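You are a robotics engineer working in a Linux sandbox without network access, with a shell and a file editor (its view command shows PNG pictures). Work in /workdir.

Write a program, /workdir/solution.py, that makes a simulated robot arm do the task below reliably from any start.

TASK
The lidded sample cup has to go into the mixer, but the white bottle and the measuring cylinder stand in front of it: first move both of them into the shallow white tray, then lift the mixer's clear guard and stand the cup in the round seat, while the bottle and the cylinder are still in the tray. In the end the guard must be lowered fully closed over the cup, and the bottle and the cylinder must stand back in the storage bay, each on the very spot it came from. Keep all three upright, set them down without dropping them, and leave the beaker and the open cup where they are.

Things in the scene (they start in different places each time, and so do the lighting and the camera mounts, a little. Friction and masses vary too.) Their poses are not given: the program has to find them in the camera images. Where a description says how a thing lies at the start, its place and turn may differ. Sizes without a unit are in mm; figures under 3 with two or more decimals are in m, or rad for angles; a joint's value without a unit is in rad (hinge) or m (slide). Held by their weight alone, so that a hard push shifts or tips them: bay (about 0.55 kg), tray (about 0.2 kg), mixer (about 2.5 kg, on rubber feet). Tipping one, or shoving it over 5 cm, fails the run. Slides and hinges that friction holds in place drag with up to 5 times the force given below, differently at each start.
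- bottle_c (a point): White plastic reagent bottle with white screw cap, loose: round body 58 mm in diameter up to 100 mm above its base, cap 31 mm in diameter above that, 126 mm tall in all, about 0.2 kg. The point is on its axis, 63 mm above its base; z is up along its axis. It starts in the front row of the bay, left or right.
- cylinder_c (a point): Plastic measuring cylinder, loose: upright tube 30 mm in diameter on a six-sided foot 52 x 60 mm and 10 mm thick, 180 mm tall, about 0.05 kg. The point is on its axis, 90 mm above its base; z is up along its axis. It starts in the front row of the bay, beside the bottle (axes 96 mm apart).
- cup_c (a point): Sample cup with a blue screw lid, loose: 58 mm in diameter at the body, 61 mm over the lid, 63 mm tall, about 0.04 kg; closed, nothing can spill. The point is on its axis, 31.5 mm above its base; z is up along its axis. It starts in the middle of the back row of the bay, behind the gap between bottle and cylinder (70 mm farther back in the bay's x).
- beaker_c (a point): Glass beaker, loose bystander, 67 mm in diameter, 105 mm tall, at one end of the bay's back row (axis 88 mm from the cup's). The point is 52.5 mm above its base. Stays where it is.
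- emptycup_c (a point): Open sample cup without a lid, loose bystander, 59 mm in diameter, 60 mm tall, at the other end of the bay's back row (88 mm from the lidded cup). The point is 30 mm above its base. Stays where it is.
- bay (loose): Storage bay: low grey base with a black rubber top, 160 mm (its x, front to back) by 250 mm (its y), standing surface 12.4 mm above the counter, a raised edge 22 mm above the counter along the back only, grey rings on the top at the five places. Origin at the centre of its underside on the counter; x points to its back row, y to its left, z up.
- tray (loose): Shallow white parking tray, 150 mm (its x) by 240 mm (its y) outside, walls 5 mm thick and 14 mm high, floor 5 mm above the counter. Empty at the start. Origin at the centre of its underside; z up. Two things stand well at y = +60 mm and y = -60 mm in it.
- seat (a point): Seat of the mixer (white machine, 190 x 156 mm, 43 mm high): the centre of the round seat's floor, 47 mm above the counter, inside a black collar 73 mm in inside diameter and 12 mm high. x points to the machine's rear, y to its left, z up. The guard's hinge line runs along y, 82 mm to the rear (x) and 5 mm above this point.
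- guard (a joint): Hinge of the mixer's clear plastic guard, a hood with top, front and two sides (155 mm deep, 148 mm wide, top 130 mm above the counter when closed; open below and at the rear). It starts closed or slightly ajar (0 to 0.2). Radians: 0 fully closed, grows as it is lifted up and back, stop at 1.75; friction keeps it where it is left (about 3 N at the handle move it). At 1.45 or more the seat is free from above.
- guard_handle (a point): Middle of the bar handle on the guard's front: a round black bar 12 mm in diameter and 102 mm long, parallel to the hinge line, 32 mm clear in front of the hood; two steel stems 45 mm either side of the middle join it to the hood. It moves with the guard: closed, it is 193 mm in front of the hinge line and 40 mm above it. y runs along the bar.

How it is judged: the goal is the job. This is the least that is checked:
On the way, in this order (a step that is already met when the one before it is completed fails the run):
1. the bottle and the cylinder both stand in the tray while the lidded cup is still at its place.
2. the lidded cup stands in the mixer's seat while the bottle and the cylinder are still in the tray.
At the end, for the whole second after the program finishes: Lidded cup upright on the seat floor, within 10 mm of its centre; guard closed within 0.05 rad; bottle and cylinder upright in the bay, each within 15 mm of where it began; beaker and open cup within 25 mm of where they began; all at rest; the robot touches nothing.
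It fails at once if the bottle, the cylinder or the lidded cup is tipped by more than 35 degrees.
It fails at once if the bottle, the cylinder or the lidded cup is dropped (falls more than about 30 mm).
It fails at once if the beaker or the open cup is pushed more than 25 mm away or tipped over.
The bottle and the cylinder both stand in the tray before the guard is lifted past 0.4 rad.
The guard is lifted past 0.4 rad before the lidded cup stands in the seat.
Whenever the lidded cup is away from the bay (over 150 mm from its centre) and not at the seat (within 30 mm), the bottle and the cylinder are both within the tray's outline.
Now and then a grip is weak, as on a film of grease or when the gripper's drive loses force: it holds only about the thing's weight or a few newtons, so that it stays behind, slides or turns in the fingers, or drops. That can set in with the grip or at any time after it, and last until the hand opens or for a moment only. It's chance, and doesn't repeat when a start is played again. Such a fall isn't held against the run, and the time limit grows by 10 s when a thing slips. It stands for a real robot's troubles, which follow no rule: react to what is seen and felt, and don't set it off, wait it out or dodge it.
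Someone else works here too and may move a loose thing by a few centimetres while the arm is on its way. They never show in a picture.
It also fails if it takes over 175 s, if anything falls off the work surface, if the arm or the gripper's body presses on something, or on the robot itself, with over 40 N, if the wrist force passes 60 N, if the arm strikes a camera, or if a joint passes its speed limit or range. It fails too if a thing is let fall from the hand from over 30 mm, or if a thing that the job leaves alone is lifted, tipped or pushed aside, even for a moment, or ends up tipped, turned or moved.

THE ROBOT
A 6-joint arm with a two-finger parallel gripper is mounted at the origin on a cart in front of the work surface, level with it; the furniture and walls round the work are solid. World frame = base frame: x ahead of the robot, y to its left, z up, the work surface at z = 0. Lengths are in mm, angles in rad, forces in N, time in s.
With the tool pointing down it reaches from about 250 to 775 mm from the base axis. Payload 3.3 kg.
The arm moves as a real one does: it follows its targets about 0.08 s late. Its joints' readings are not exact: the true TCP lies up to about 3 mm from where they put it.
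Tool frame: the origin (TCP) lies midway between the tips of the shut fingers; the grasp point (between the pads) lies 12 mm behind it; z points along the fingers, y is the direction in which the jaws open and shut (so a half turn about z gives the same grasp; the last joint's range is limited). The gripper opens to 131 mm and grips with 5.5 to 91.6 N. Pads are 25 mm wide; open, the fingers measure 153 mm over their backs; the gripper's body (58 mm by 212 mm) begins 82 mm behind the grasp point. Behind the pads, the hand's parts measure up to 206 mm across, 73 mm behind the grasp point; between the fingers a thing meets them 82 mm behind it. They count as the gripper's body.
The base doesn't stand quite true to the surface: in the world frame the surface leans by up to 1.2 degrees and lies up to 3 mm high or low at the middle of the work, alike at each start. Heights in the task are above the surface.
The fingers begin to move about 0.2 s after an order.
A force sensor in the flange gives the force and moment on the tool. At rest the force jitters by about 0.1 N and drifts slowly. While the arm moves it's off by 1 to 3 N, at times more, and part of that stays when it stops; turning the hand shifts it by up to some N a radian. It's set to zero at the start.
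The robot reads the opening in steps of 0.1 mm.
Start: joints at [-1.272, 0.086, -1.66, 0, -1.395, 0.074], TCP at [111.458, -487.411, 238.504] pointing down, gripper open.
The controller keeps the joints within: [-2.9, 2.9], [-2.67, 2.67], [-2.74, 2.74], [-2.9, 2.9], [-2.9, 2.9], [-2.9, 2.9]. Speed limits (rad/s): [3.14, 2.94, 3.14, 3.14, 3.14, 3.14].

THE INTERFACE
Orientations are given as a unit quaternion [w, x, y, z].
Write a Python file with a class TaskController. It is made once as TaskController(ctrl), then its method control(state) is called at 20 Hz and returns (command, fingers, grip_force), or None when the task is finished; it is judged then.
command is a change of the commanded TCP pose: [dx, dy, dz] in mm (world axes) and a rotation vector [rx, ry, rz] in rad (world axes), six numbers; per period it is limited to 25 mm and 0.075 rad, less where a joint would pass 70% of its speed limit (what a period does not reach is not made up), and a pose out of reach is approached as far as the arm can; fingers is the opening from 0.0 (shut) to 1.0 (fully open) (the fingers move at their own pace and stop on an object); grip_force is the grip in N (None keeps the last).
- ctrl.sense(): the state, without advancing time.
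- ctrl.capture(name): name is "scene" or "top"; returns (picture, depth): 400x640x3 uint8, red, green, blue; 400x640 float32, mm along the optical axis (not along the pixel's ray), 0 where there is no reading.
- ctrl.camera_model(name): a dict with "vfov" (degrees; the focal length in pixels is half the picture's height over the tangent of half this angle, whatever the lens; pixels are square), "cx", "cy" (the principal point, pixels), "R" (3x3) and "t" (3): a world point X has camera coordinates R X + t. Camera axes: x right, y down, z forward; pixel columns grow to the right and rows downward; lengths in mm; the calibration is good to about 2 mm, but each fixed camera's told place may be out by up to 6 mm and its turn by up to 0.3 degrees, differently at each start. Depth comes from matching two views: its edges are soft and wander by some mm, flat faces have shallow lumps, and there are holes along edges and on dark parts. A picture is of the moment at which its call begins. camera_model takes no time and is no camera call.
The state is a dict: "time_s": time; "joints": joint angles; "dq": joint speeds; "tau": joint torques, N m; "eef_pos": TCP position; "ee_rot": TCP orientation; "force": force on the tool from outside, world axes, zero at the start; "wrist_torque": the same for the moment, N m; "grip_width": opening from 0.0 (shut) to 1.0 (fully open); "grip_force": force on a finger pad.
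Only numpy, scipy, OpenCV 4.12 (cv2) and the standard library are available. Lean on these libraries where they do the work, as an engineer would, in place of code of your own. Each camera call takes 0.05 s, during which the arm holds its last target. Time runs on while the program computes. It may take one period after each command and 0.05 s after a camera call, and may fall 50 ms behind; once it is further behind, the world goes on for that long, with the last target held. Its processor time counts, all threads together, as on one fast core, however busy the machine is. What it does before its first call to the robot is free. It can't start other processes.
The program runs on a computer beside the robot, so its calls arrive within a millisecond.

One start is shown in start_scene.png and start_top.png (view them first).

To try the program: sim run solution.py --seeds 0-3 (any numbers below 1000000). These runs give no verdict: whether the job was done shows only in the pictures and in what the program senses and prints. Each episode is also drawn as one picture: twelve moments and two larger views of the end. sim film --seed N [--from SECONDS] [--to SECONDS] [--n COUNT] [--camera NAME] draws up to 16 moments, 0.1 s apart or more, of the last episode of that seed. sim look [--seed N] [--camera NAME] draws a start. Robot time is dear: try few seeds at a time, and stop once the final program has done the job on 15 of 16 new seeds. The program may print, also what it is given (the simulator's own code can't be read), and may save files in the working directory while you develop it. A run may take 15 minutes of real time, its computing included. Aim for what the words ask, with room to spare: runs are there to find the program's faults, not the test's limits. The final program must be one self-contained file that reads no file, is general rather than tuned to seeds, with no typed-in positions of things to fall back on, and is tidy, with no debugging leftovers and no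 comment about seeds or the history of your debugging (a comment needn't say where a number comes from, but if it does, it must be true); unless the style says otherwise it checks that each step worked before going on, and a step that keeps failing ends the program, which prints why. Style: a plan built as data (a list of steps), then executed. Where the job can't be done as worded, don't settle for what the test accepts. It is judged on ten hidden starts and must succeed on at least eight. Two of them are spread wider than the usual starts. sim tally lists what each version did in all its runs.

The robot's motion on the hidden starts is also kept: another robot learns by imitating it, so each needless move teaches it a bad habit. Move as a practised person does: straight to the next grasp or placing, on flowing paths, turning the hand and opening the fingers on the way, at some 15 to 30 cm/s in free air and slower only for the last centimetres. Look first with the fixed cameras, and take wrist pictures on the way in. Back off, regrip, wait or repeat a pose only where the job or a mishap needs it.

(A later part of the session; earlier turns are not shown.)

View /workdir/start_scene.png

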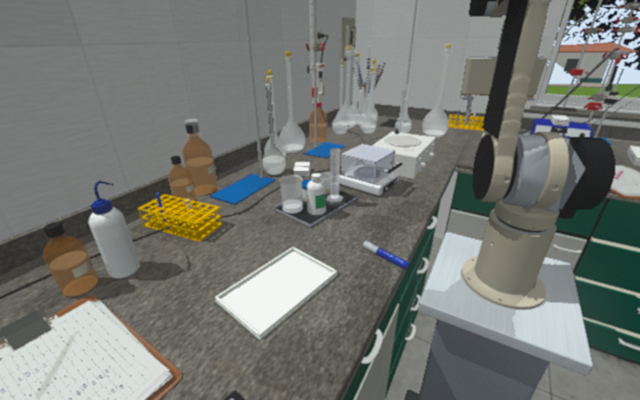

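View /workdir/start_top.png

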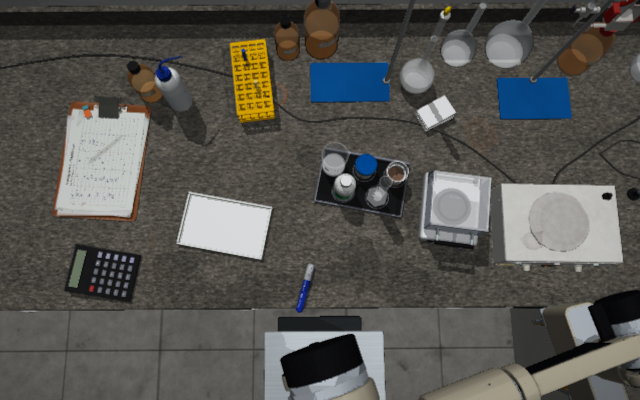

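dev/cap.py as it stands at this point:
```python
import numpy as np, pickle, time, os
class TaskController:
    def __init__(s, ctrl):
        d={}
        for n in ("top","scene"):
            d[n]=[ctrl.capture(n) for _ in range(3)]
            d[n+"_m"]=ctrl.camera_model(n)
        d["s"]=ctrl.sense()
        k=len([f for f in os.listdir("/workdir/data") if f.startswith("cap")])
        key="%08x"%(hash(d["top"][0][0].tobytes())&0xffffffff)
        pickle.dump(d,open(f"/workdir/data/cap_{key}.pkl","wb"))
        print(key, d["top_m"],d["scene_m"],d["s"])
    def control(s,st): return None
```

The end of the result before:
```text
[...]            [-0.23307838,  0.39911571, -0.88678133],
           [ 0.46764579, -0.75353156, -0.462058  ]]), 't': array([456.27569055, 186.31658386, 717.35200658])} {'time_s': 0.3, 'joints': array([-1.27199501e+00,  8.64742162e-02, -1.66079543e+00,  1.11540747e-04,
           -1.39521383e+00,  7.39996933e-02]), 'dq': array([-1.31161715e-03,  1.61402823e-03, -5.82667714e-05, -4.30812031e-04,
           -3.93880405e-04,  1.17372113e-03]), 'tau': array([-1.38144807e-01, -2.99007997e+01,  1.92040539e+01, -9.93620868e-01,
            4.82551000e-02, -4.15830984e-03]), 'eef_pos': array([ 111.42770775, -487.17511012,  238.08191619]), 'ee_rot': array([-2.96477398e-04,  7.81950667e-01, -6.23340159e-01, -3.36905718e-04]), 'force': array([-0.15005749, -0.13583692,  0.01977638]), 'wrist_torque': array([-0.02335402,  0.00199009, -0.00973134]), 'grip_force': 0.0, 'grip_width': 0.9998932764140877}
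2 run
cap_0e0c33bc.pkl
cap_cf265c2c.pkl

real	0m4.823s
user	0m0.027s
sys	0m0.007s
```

```bash
cd /workdir; rm data/*; sed -i 's/print(key.*/print(key)/' dev/cap.py; sim run dev/cap.py --seeds 0-23 > dev/cap.log; python3 - <<'E'
import re,os
t=open('dev/cap.log').read()
for s,k in re.findall(r'seed (\d+):.*?printed:\s+(\w+)',t,re.S):
    os.rename(f'data/cap_{k}.pkl',f'data/s{s}.pkl')
E
ls data
cat > dev/v.py <<'E'
import numpy as np,pickle,cv2,sys
def cloud(D,m):
    f=200/np.tan(np.radians(m['vfov']/2)); v,u=np.mgrid[:400,:640]
    P=np.stack([(u-m['cx'])/f*D,(v-m['cy'])/f*D,D],-1)
    return (P-m['t'])@m['R']
def load(s): return pickle.load(open(f'/workdir/data/s{s}.pkl','rb'))
if __name__=="__main__":
    d=load(sys.argv[1]); rows=[]
    for n,(x0,y0,w,h) in (("top",(140,120,380,170)),("scene",(150,130,380,170))):
        I,D=d[n][0]; P=cloud(D,d[n+'_m'])
        print(n,-d[n+'_m']['R'].T@d[n+'_m']['t'])
        z=cv2.applyColorMap(np.clip((P[...,2]+15)/210*255,0,255).astype(np.uint8),cv2.COLORMAP_TURBO); z[D==0]=0
        for a in (I[...,::-1],z): rows.append(cv2.resize(a[y0:y0+h,x0:x0+w],None,fx=3,fy=3,interpolation=cv2.INTER_NEAREST))
    cv2.imwrite('/workdir/m.png',np.vstack(rows))
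E
python3 dev/v.py 0
```

View /workdir/m.png

```text
s0.pkl
s1.pkl
s10.pkl
s11.pkl
s12.pkl
s13.pkl
s14.pkl
s15.pkl
s16.pkl
s17.pkl
s18.pkl
s19.pkl
s2.pkl
s20.pkl
s21.pkl
s22.pkl
s23.pkl
s3.pkl
s4.pkl
s5.pkl
s6.pkl
s7.pkl
s8.pkl
s9.pkl
top [ 233.90526709   14.60129698 1385.09784224]
scene [ 80.82068709 686.19664948 498.79397403]
```

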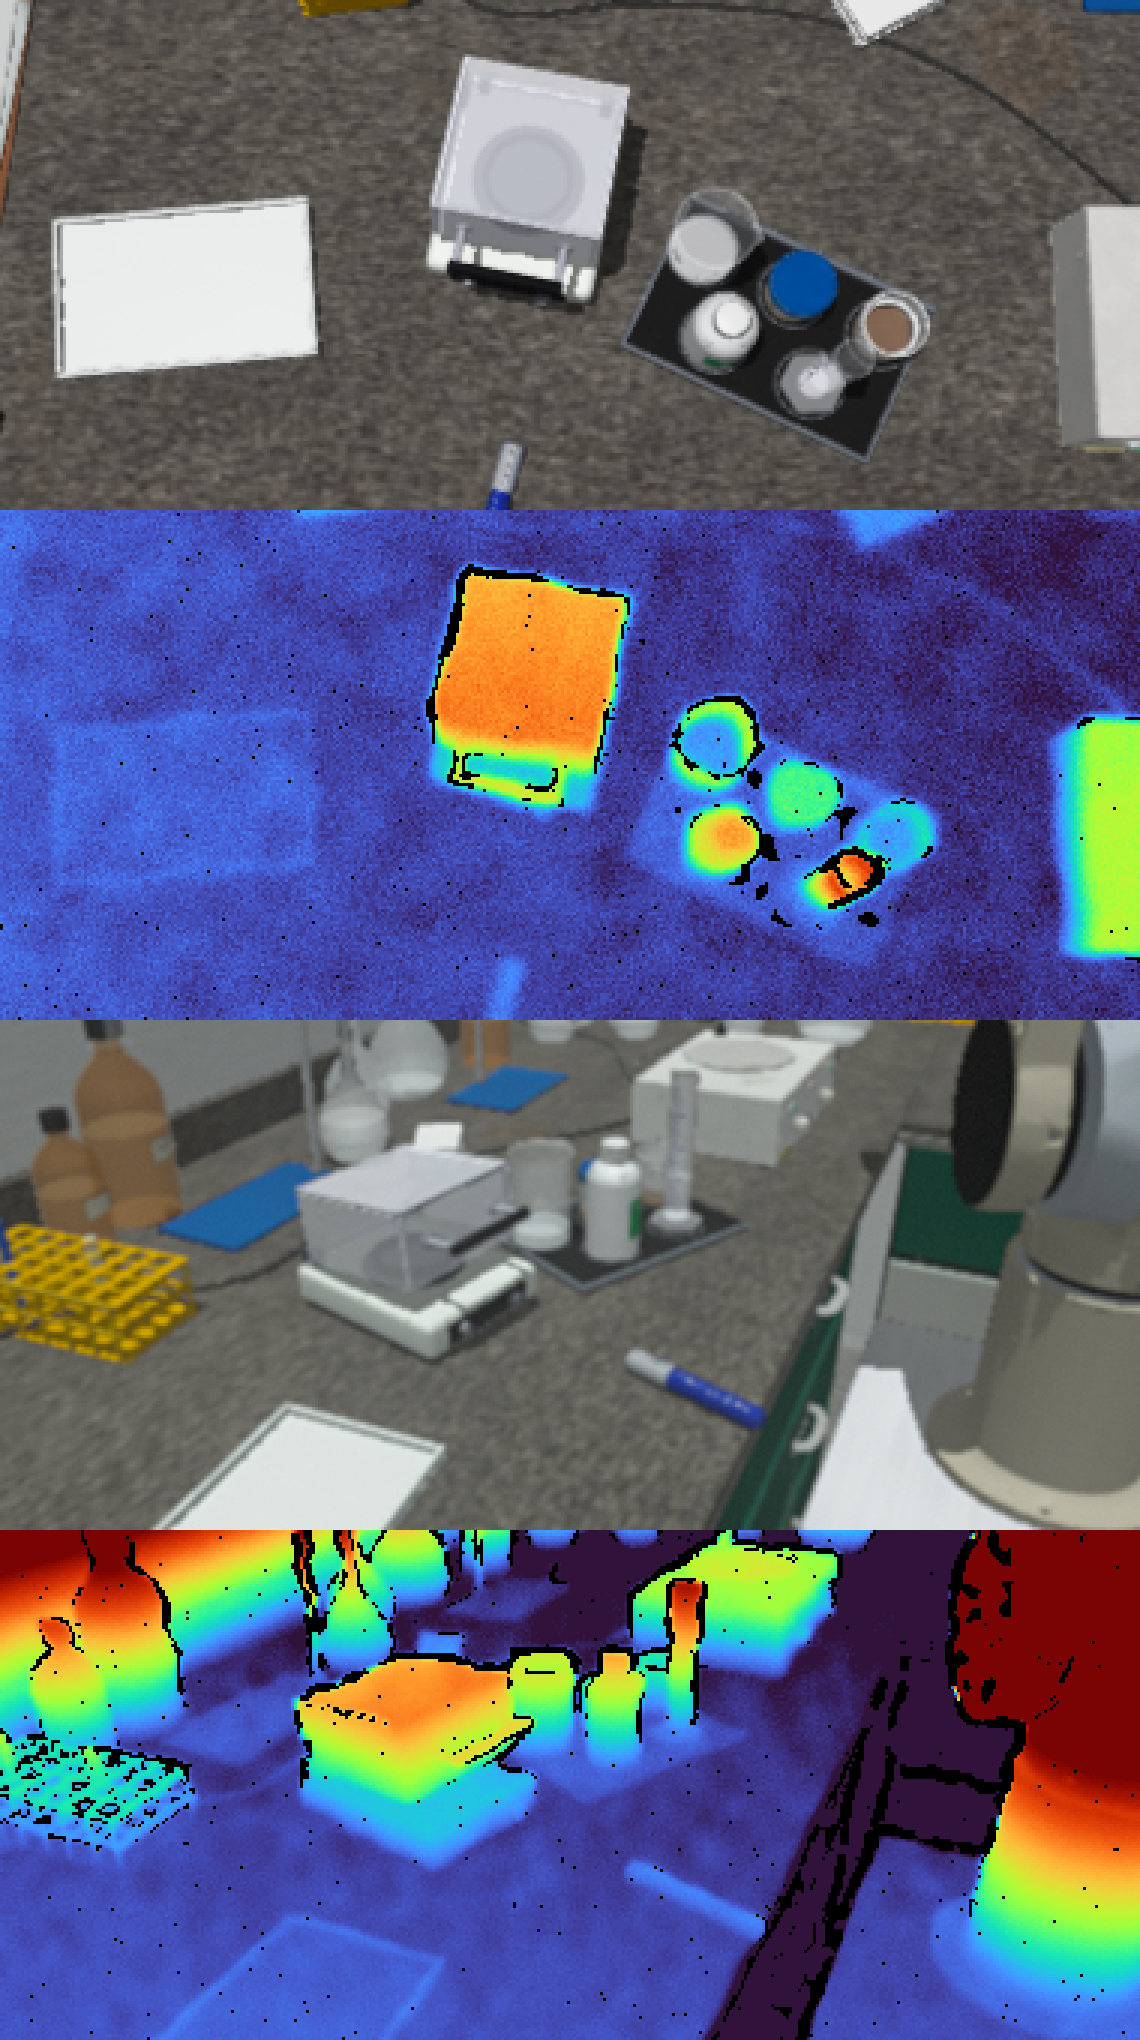

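```bash
cd /workdir; cat > dev/a.py <<'E'
from v import *
np.set_printoptions(precision=2,suppress=True,linewidth=150)
A={'top':[],'scene':[]};RES={'top':[],'scene':[]}
for s in range(24):
    d=load(s); o=[]
    for n in ('top','scene'):
        I,D=d[n][0]; P=cloud(D,d[n+'_m'])
        m=(D>0)&(P[...,0]>260)&(P[...,0]<720)&(abs(P[...,1])<500)&(abs(P[...,2])<25)
        Q=P[m]; M=np.c_[Q[:,0]-480,Q[:,1],np.ones(len(Q))]; k=np.ones(len(Q),bool)
        for t in (10,6,4,3,3):
            c=np.linalg.lstsq(M[k],Q[k,2],rcond=None)[0]; r=Q[:,2]-M@c; k=abs(r)<t
        dd=(d[n][1][1]-D)[m&(d[n][1][1]>0)]
        o+=[np.degrees(c[0]),np.degrees(c[1]),c[2],np.median(abs(r))*1.48,np.median(abs(dd))*1.48]
        A[n].append(o[-5:])
        RES[n].append(np.where(D>0,P[...,2]-(c[0]*(P[...,0]-480)+c[1]*P[...,1]+c[2]),np.nan))
    print(s,np.array(o))
for n in A: print(n,np.mean(A[n],0),np.std(A[n],0))
f=lambda r:cv2.applyColorMap(np.clip((np.nan_to_num(r)+8)/16*255,0,255).astype(np.uint8),cv2.COLORMAP_TURBO)
cv2.imwrite('/workdir/m.png',np.vstack([np.hstack([f(RES[n][0]),f(np.nanmedian(RES[n],0))]) for n in A]))
rows=[]
for s in range(24):
    d=load(s); rows.append(d['top'][0][0][110:290,110:540,::-1])
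cv2.imwrite('/workdir/m2.png',np.vstack([np.hstack(rows[i:i+4]) for i in range(0,24,4)]))
E
python3 dev/a.py 2>&1 | grep -v -i warn
```

View /workdir/m.png

View /workdir/m2.png

```text
  cv2.imwrite('/workdir/m.png',np.vstack([np.hstack([f(RES[n][0]),f(np.nanmedian(RES[n],0))]) for n in A]))
0 [-0.15  0.84 -0.87  4.18  4.59 -0.27  1.11 -2.42  2.12  2.21]
1 [ -0.07   0.93 -10.82   4.13   4.61   0.02   1.03  -8.67   2.04   2.4 ]
2 [  0.08   1.    -0.85   4.29   4.73  -0.02   1.18 -11.87   2.37   2.28]
3 [-0.21  0.55 -1.5   4.23  4.71  0.06  0.61 -1.19  1.93  2.22]
4 [-0.34  0.81 -8.51  4.32  4.62 -0.26  0.77 -2.22  2.02  2.31]
5 [-0.05  0.77 -5.85  4.45  4.85 -0.12  0.68 -2.77  1.78  2.39]
6 [ 0.03  0.72  0.63  4.26  4.68 -0.02  0.86  1.08  1.78  2.45]
7 [ 0.15  0.89 -3.3   4.21  4.57 -0.22  0.9  -7.92  2.14  2.3 ]
8 [-0.08  0.76  3.22  4.26  4.64  0.14  0.68 -1.45  1.72  2.42]
9 [ 0.09  0.77 -3.86  4.38  4.76  0.02  1.09 -7.11  1.95  2.31]
10 [-0.09  1.07 -4.28  4.38  4.79 -0.06  1.02 -2.77  1.95  2.32]
11 [-0.16  0.7  -4.09  4.22  4.61 -0.13  0.7  -2.63  1.7   2.39]
12 [-0.04  1.01 -5.84  4.51  4.86  0.04  0.67 -1.86  2.09  2.25]
13 [-0.04  0.83  9.33  4.22  4.55 -0.    0.82 -0.5   2.22  2.24]
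14 [-0.29  0.71 -3.98  4.25  4.61  0.    1.01 -3.92  2.02  2.35]
15 [-0.29  0.84  2.11  4.11  4.51 -0.04  1.   -7.23  1.83  2.44]
16 [ 0.08  0.6  -6.3   4.36  4.81  0.01  0.99 -8.42  1.93  2.21]
17 [-0.23  0.77 -8.07  4.19  4.63 -0.04  0.83 -2.47  1.73  2.33]
18 [ 0.11  0.99 -5.84  4.43  4.79  0.04  0.95 -7.78  1.91  2.53]
19 [ -0.11   0.87 -10.94   4.3    4.78  -0.22   0.73  -1.93   1.95   2.22]
20 [-0.04  0.47  8.36  4.21  4.61  0.16  0.81  0.86  1.61  2.28]
21 [ 0.22  1.02  5.84  4.3   4.69  0.16  1.05 -1.41  1.82  2.39]
22 [ 0.15  0.9   9.71  4.07  4.62 -0.17  0.88 -6.2   1.68  2.46]
23 [-0.04  0.86  1.31  4.37  4.7   0.06  0.95 -6.32  2.22  2.2 ]
top [-0.05  0.82 -1.85  4.28  4.68] [0.15 0.15 5.83 0.11 0.1 ]
scene [-0.04  0.89 -4.05  1.94  2.33] [0.12 0.16 3.34 0.19 0.09]
```

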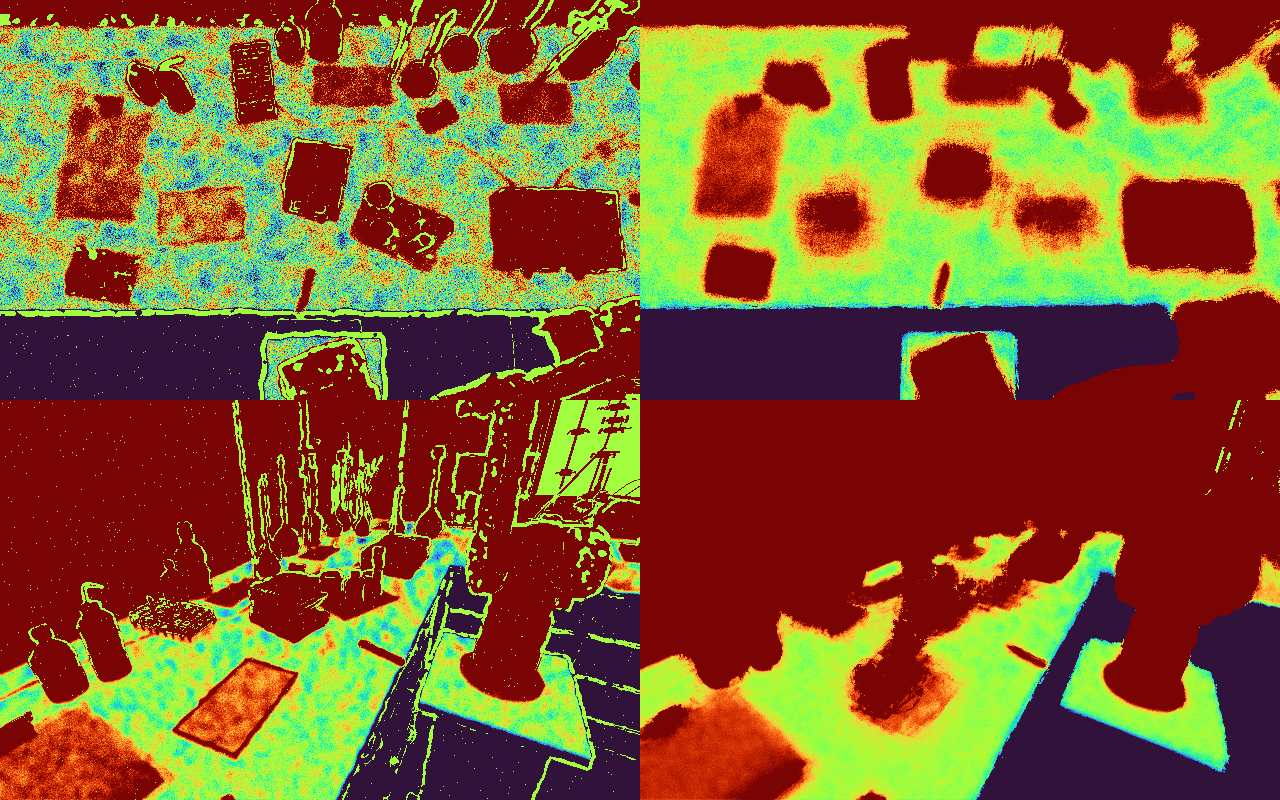

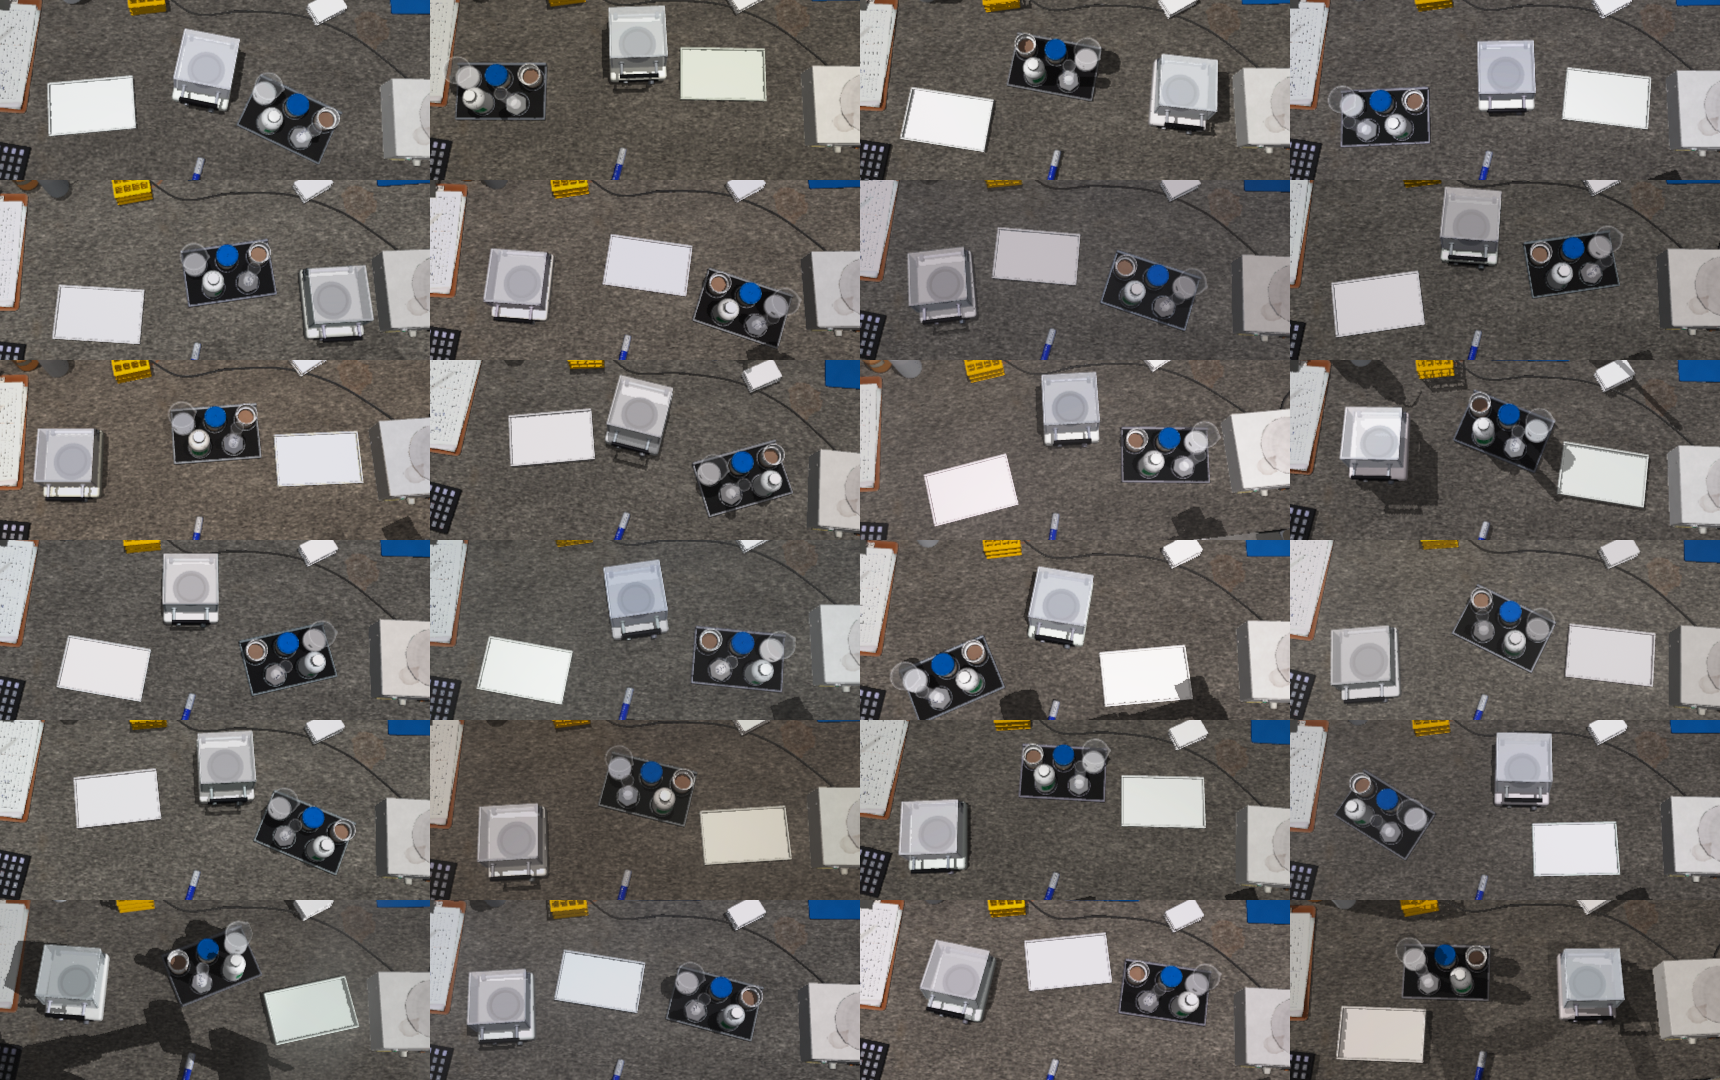

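```bash
cd /workdir; cat > dev/probe.py <<'E'
import numpy as np, pickle
from scipy.spatial.transform import Rotation as Ro
def down(yaw,tilt=0): return Ro.from_euler('z',yaw)*Ro.from_euler('y',-tilt)*Ro.from_euler('x',np.pi)
class TaskController:
    def __init__(s, ctrl):
        s.c=ctrl; s.log=[]; s.pics=[]; st=ctrl.sense()
        s.p=st['eef_pos'].copy(); s.R=Ro.from_quat(st['ee_rot'],scalar_first=True); s.f=1.0
        s.g=s.run()
    def go(s,p,R,T,f=None):
        p0,R0=s.p.copy(),s.R; rv=(R*R0.inv()).as_rotvec(); n=int(T*20)
        if f is not None: s.f=f
        for i in range(1,n+1):
            u=i/n;u=u*u*(3-2*u); q=p0+(np.array(p)-p0)*u; Q=Ro.from_rotvec(rv*u)*R0
            c=np.r_[q-s.p,(Q*s.R.inv()).as_rotvec()]; s.p,s.R=q,Q
            yield c
        for i in range(6): yield np.zeros(6)
        s.pics.append((s.c.sense(),s.c.capture('top'),s.c.capture('scene')))
    def run(s):
        yield from s.go([400,-300,300],down(-0.4),2,0.45)
        yield from s.go([450,0,280],down(0),1.8)
        yield from s.go([450,330,120],down(1.57),2.5,0.6) if False else s.go([450,330,260],down(1.57),2,0.6)
        yield from s.go([450,330,90],down(0),2,0.0)
        yield from s.go([450,330,300],down(0),1.2,1.0)
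        yield from s.go([600,0,300],Ro.from_euler('x',.3)*down(0,.5)*Ro.from_euler('z',1.57),2.5,0.25)
    def control(s,st):
        c=next(s.g,None)
        s.log.append((st,s.p.copy(),s.f))
        if c is None:
            pickle.dump((s.log,s.pics,s.c.camera_model('top'),s.c.camera_model('scene')),open('/workdir/data/probe.pkl','wb')); return None
        return c,s.f,20
E
sim run dev/probe.py --seeds 0; python3 - <<'E'
import pickle,cv2,numpy as np
log,pics,mt,ms=pickle.load(open('data/probe.pkl','rb'))
np.set_printoptions(precision=2,suppress=True,linewidth=170)
for st,p,f in log[:60]+log[145:170]: print(round(st['time_s'],2),p,st['eef_pos'],f,round(st['grip_width']*131,1),st['force'],st['wrist_torque'],st['grip_force'])
for p in pics: print(p[0]['joints'],p[0]['eef_pos'],p[0]['force'])
cv2.imwrite('m.png',np.vstack([np.hstack([pics[i+j][k][0][...,::-1] for j in range(3)]) for i in (0,3) for k in (1,2)]))
E
```

View /workdir/m.png

```text
seed 0: ran (15.2 s)
  peaks (forces smoothed over 0.04 s; joint_speed as a share of its limit): {'wrist_N': 2.04, 'joint_speed': 0.38}
seed 0 drawn, picture: /workdir/pics/film_27_0.png
1 run
0.0 [ 111.96 -486.84  238.2 ] [ 111.43 -487.19  238.09] 0.45 131.0 [0. 0. 0.] [-0. -0.  0.] 0.0
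0.05 [ 113.52 -485.83  238.54] [ 111.43 -487.18  238.07] 0.45 131.0 [-0.04 -0.01  0.04] [-0.  0. -0.] 0.0
0.1 [ 116.05 -484.19  239.08] [ 111.45 -487.17  238.07] 0.45 131.0 [-0.59 -0.27  0.11] [-0.01  0.05  0.01] 0.0
0.15 [ 119.51 -481.95  239.82] [ 112.16 -487.03  238.28] 0.45 131.0 [-0.96  0.1  -0.34] [-0.02  0.09  0.01] 0.0
0.2 [ 123.83 -479.15  240.75] [ 114.2  -486.52  239.06] 0.45 131.0 [-1.88  0.15 -0.38] [-0.06  0.09 -0.02] 0.0
0.25 [ 128.96 -475.82  241.85] [ 117.49 -485.16  240.  ] 0.45 126.0 [-0.65 -0.64 -0.38] [-0.08  0.06 -0.01] 0.0
0.3 [ 134.85 -472.    243.11] [ 121.64 -482.5   240.95] 0.45 116.5 [-1.54 -0.55  0.41] [-0.05  0.07 -0.01] 0.0
0.35 [ 141.44 -467.72  244.53] [ 126.6  -478.83  242.  ] 0.45 105.7 [-0.95  1.53  0.86] [-0.02  0.06  0.01] 0.0
0.4 [ 148.68 -463.02  246.08] [ 132.37 -474.69  243.2 ] 0.45 94.2 [-1.99 -0.27  0.58] [-0.02  0.05 -0.  ] 0.0
0.45 [ 156.52 -457.94  247.76] [ 138.9  -470.23  244.59] 0.45 82.7 [-0.68 -0.06  0.64] [-0.02  0.07 -0.  ] 0.0
0.5 [ 164.89 -452.51  249.56] [ 146.03 -465.54  246.14] 0.45 71.1 [-1.22 -0.18  0.31] [-0.02  0.05  0.  ] 0.0
0.55 [ 173.76 -446.76  251.46] [ 153.75 -460.55  247.84] 0.45 63.2 [-1.43  0.31 -1.63] [-0.01  0.07 -0.  ] 0.0
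0.6 [ 183.06 -440.72  253.46] [ 161.97 -455.26  249.66] 0.45 60.4 [-2.35 -0.49 -0.14] [-0.02  0.07  0.01] 0.0
0.65 [ 192.73 -434.45  255.53] [ 170.67 -449.61  251.57] 0.45 59.5 [-1.94  1.28  0.09] [ 0.    0.07 -0.  ] 0.0
0.7 [ 202.73 -427.96  257.68] [ 179.8  -443.68  253.56] 0.45 59.1 [-2.77 -0.29 -0.14] [-0.02  0.06  0.  ] 0.0
0.75 [ 213.   -421.3   259.88] [ 189.34 -437.45  255.64] 0.45 59.0 [-3.66 -1.2   0.81] [0.   0.07 0.  ] 0.0
0.8 [ 223.49 -414.5   262.13] [ 199.21 -431.02  257.77] 0.45 59.0 [-2.6   0.19 -0.95] [-0.03  0.07  0.01] 0.0
0.85 [ 234.14 -407.59  264.42] [ 209.39 -424.42  260.01] 0.45 59.0 [-1.51 -1.62  0.35] [-0.03  0.06  0.01] 0.0
0.9 [ 244.9  -400.61  266.73] [ 219.68 -417.43  262.  ] 0.45 59.0 [-2.75 -1.06 -0.16] [-0.01  0.08  0.01] 0.0
0.95 [ 255.71 -393.59  269.04] [ 229.91 -410.02  263.59] 0.45 59.0 [-2.86 -1.39 -0.69] [-0.01  0.08  0.01] 0.0
1.0 [ 266.53 -386.58  271.36] [ 240.09 -402.3   264.84] 0.45 59.0 [-2.18  0.19 -1.29] [-0.    0.09  0.02] 0.0
1.05 [ 277.28 -379.6   273.67] [ 250.42 -394.73  266.37] 0.45 59.0 [-2.6   0.2  -0.13] [0.   0.08 0.01] 0.0
1.1 [ 287.93 -372.69  275.96] [ 261.07 -387.54  268.42] 0.45 59.0 [-2.53 -0.1  -0.66] [0.02 0.1  0.01] 0.0
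1.15 [ 298.42 -365.89  278.21] [ 271.83 -380.61  270.91] 0.45 59.0 [-1.92 -0.21 -0.35] [-0.02  0.08 -0.  ] 0.0
1.2 [ 308.69 -359.23  280.41] [ 282.56 -373.74  273.82] 0.45 59.0 [-1.58  0.89 -0.94] [-0.01  0.1   0.01] 0.0
1.25 [ 318.69 -352.74  282.56] [ 293.13 -366.97  277.14] 0.45 59.0 [-3.38 -0.25  0.17] [-0.01  0.1   0.02] 0.0
1.3 [ 328.37 -346.46  284.63] [ 303.48 -360.27  280.26] 0.45 59.0 [-4.64 -0.5  -0.15] [-0.    0.11  0.02] 0.0
1.35 [ 337.67 -340.43  286.63] [ 313.61 -353.75  282.97] 0.45 59.0 [-3.81  0.67 -1.63] [-0.    0.1   0.01] 0.0
1.4 [ 346.53 -334.68  288.53] [ 323.41 -347.39  285.24] 0.45 59.0 [-3.26  1.36 -0.6 ] [0.01 0.12 0.01] 0.0
1.45 [ 354.91 -329.25  290.33] [ 332.83 -341.27  287.26] 0.45 59.0 [-3.52 -1.81 -0.18] [-0.01  0.12  0.02] 0.0
1.5 [ 362.75 -324.16  292.01] [ 341.86 -335.4   289.13] 0.45 59.0 [-3.11  0.71 -0.19] [0.01 0.11 0.02] 0.0
1.55 [ 369.99 -319.47  293.56] [ 350.43 -329.83  290.94] 0.45 59.0 [-3.69  0.23  0.11] [-0.01  0.1   0.03] 0.0
1.6 [ 376.58 -315.19  294.98] [ 358.49 -324.6   292.62] 0.45 59.0 [-3.51  0.55  0.12] [0.   0.1  0.03] 0.0
1.65 [ 382.47 -311.37  296.24] [ 365.99 -319.76  294.22] 0.45 59.0 [-3.25  0.29  0.78] [0.   0.1  0.02] 0.0
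1.7 [ 387.6  -308.04  297.34] [ 372.87 -315.3   295.69] 0.45 59.0 [-3.8  -0.77 -0.26] [-0.02  0.13  0.01] 0.0
1.75 [ 391.92 -305.24  298.27] [ 379.09 -311.36  297.02] 0.45 59.0 [-3.76  0.21 -0.61] [0.01 0.13 0.03] 0.0
1.8 [ 395.37 -303.    299.01] [ 384.72 -308.04  298.18] 0.45 59.0 [-4.39 -0.4  -0.27] [-0.01  0.13  0.02] 0.0
1.85 [ 397.91 -301.36  299.55] [ 389.66 -305.35  299.1 ] 0.45 59.0 [-3.14 -0.88 -0.44] [-0.    0.1   0.02] 0.0
1.9 [ 399.47 -300.35  299.89] [ 393.71 -303.19  299.72] 0.45 59.0 [-3.28 -1.01 -0.  ] [-0.03  0.09  0.02] 0.0
1.95 [ 400. -300.  300.] [ 396.77 -301.56  300.1 ] 0.45 59.0 [-2.77 -0.63 -0.34] [-0.01  0.1   0.02] 0.0
2.0 [ 400. -300.  300.] [ 398.81 -300.47  300.28] 0.45 59.0 [-3.73 -0.96  0.  ] [0.   0.1  0.02] 0.0
2.05 [ 400. -300.  300.] [ 399.79 -299.99  300.32] 0.45 59.0 [-3.56 -0.93 -0.4 ] [-0.02  0.1   0.03] 0.0
2.1 [ 400. -300.  300.] [ 399.96 -299.93  300.27] 0.45 59.0 [-4.53 -1.41 -0.34] [-0.06  0.16  0.01] 0.0
2.15 [ 400. -300.  300.] [ 399.92 -299.9   300.26] 0.45 59.0 [-4.65 -1.06 -0.61] [-0.05  0.16  0.02] 0.0
2.2 [ 400. -300.  300.] [ 399.91 -299.88  300.26] 0.45 59.0 [-4.7  -1.09 -0.51] [-0.05  0.17  0.03] 0.0
2.25 [ 400. -300.  300.] [ 399.92 -299.9   300.27] 0.45 59.0 [-4.7  -0.97 -0.59] [-0.04  0.17  0.02] 0.0
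2.3 [ 400.11 -299.32  299.95] [ 399.92 -299.88  300.26] 0.45 59.0 [-4.68 -1.03 -0.55] [-0.02  0.16  0.03] 0.0
2.45 [ 400.45 -297.33  299.82] [ 399.97 -299.91  300.33] 0.45 59.0 [-4.58 -0.9  -0.43] [-0.03  0.16  0.02] 0.0
2.5 [ 400.98 -294.1   299.61] [ 400.03 -299.87  300.35] 0.45 59.0 [-5.05 -1.69 -0.33] [-0.08  0.2   0.03] 0.0
2.55 [ 401.71 -289.71  299.31] [ 400.58 -299.11  300.34] 0.45 59.0 [-4.98 -1.99 -0.36] [-0.09  0.2   0.03] 0.0
2.6 [ 402.63 -284.25  298.95] [ 401.65 -297.08  300.24] 0.45 59.0 [-4.44 -2.85  0.04] [-0.14  0.14  0.02] 0.0
2.65 [ 403.7  -277.78  298.52] [ 402.39 -293.25  299.75] 0.45 59.0 [-3.7  -2.48  0.04] [-0.14  0.14  0.01] 0.0
2.7 [ 404.94 -270.38  298.03] [ 402.8  -287.78  299.07] 0.45 59.0 [-4.38 -1.55 -0.96] [-0.14  0.15  0.03] 0.0
2.75 [ 406.31 -262.14  297.48] [ 403.1  -281.02  298.43] 0.45 59.0 [-3.95 -1.23 -1.1 ] [-0.12  0.15  0.02] 0.0
2.8 [ 407.81 -253.12  296.88] [ 403.67 -273.35  298.01] 0.45 59.0 [-3.84 -2.01 -1.21] [-0.09  0.18  0.02] 0.0
2.85 [ 409.43 -243.42  296.23] [ 404.97 -265.17  297.69] 0.45 59.0 [-4.2  -3.    0.54] [-0.11  0.16  0.03] 0.0
2.9 [ 411.15 -233.09  295.54] [ 406.44 -256.31  297.37] 0.45 59.0 [-3.93 -2.73  0.42] [-0.08  0.16  0.02] 0.0
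2.95 [ 412.96 -222.22  294.81] [ 408.01 -246.82  296.95] 0.45 59.0 [-4.   -1.85  0.71] [-0.09  0.17  0.02] 0.0
3.0 [ 414.85 -210.89  294.06] [ 409.69 -236.72  296.38] 0.45 59.0 [-5.33 -3.93  0.57] [-0.09  0.17  0.04] 0.0
3.05 [ 416.8  -199.18  293.28] [ 411.45 -226.07  295.69] 0.45 59.0 [-4.66 -3.2   0.98] [-0.1   0.16  0.02] 0.0
7.55 [450.   330.   223.28] [450.2  330.17 239.53] 0.0 7.7 [-3.03 -7.88  0.21] [-0.29  0.15  0.09] 0.0
7.6 [450.  330.  217.8] [450.22 330.18 234.69] 0.0 2.6 [-3.87 -7.92 -0.32] [-0.28  0.14  0.1 ] 0.0
7.65 [450.  330.  212.1] [450.22 330.2  229.54] 0.0 0.9 [-5.05 -8.67  0.09] [-0.29  0.15  0.09] 0.0
7.7 [450.   330.   206.21] [450.23 330.19 224.13] 0.0 0.5 [-4.52 -7.3  -0.64] [-0.27  0.16  0.08] 0.0
7.75 [450.   330.   200.16] [450.27 330.23 218.53] 0.0 0.5 [-5.47 -7.52  0.78] [-0.27  0.17  0.1 ] 0.0
7.8 [450.   330.   193.98] [450.29 330.24 212.7 ] 0.0 0.5 [-4.29 -6.76  0.45] [-0.27  0.18  0.08] 0.0
7.85 [450.   330.   187.71] [450.29 330.25 206.68] 0.0 0.5 [-3.98 -7.11  0.65] [-0.25  0.16  0.09] 0.0
7.9 [450.   330.   181.37] [450.32 330.25 200.55] 0.0 0.5 [-4.92 -5.8   1.1 ] [-0.24  0.18  0.07] 0.0
7.95 [450. 330. 175.] [450.34 330.27 194.27] 0.0 0.5 [-5.69 -6.39  0.87] [-0.23  0.21  0.08] 0.0
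8.0 [450.   330.   168.63] [450.35 330.29 187.92] 0.0 0.5 [-6.27 -6.93  0.24] [-0.22  0.21  0.08] 0.0
8.05 [450.   330.   162.29] [450.38 330.3  181.55] 0.0 0.5 [-5.73 -5.66 -0.84] [-0.22  0.19  0.07] 0.0
8.1 [450.   330.   156.02] [450.39 330.33 175.15] 0.0 0.5 [-5.27 -5.94  0.81] [-0.21  0.2   0.07] 0.0
8.15 [450.   330.   149.84] [450.4  330.33 168.77] 0.0 0.5 [-6.8  -6.79 -0.06] [-0.21  0.21  0.07] 0.0
8.2 [450.   330.   143.79] [450.41 330.35 162.42] 0.0 0.5 [-6.75 -4.94  0.54] [-0.18  0.2   0.07] 0.0
8.25 [450.  330.  137.9] [450.43 330.35 156.17] 0.0 0.5 [-5.29 -6.19  0.12] [-0.19  0.21  0.07] 0.0
8.3 [450.  330.  132.2] [450.45 330.36 150.02] 0.0 0.5 [-4.86 -5.52  0.13] [-0.18  0.21  0.07] 0.0
8.35 [450.   330.   126.72] [450.46 330.37 144.04] 0.0 0.5 [-6.75 -6.22  0.79] [-0.18  0.21  0.04] 0.0
8.4 [450.  330.  121.5] [450.48 330.38 138.23] 0.0 0.5 [-5.75 -4.99  1.15] [-0.15  0.21  0.06] 0.0
8.45 [450.   330.   116.56] [450.48 330.42 132.64] 0.0 0.5 [-6.89 -4.43  0.5 ] [-0.15  0.2   0.05] 0.0
8.5 [450.   330.   111.95] [450.47 330.41 127.24] 0.0 0.5 [-5.67 -3.74 -0.04] [-0.13  0.19  0.05] 0.0
8.55 [450.   330.   107.68] [450.5  330.41 122.16] 0.0 0.5 [-5.48 -4.37 -0.37] [-0.13  0.2   0.06] 0.0
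8.6 [450.  330.  103.8] [450.49 330.42 117.36] 0.0 0.5 [-5.2  -4.52 -0.67] [-0.14  0.19  0.06] 0.0
8.65 [450.   330.   100.33] [450.49 330.4  112.89] 0.0 0.5 [-5.64 -5.49 -1.12] [-0.12  0.22  0.05] 0.0
8.7 [450.  330.   97.3] [450.49 330.4  108.82] 0.0 0.5 [-5.63 -4.12  0.37] [-0.11  0.21  0.05] 0.0
8.75 [450.   330.    94.76] [450.49 330.4  105.14] 0.0 0.5 [-4.48 -2.81  0.02] [-0.12  0.19  0.05] 0.0
[-0.57  0.07 -1.55  0.   -1.53 -0.17] [ 399.92 -299.88  300.26] [-4.68 -1.03 -0.55]
[ 0.08 -0.06 -1.72  0.   -1.48  0.08] [449.61   0.19 280.36] [-5.26 -2.93 -0.26]
[ 0.7   0.23 -1.46  0.   -1.46 -0.87] [450.22 330.17 260.  ] [-3.21 -8.95  0.27]
[ 0.7   0.35 -1.68  0.   -1.11  0.7 ] [450.15 330.12  91.29] [-5.32 -2.85  0.25]
[ 0.7   0.22 -1.38 -0.   -1.54  0.7 ] [450.08 329.78 299.67] [-5.12 -2.51 -0.11]
[-0.13 -0.06 -1.76  0.39 -1.    1.38] [599.96  -0.3  300.7 ] [ 0.78 -0.73  2.26]
```

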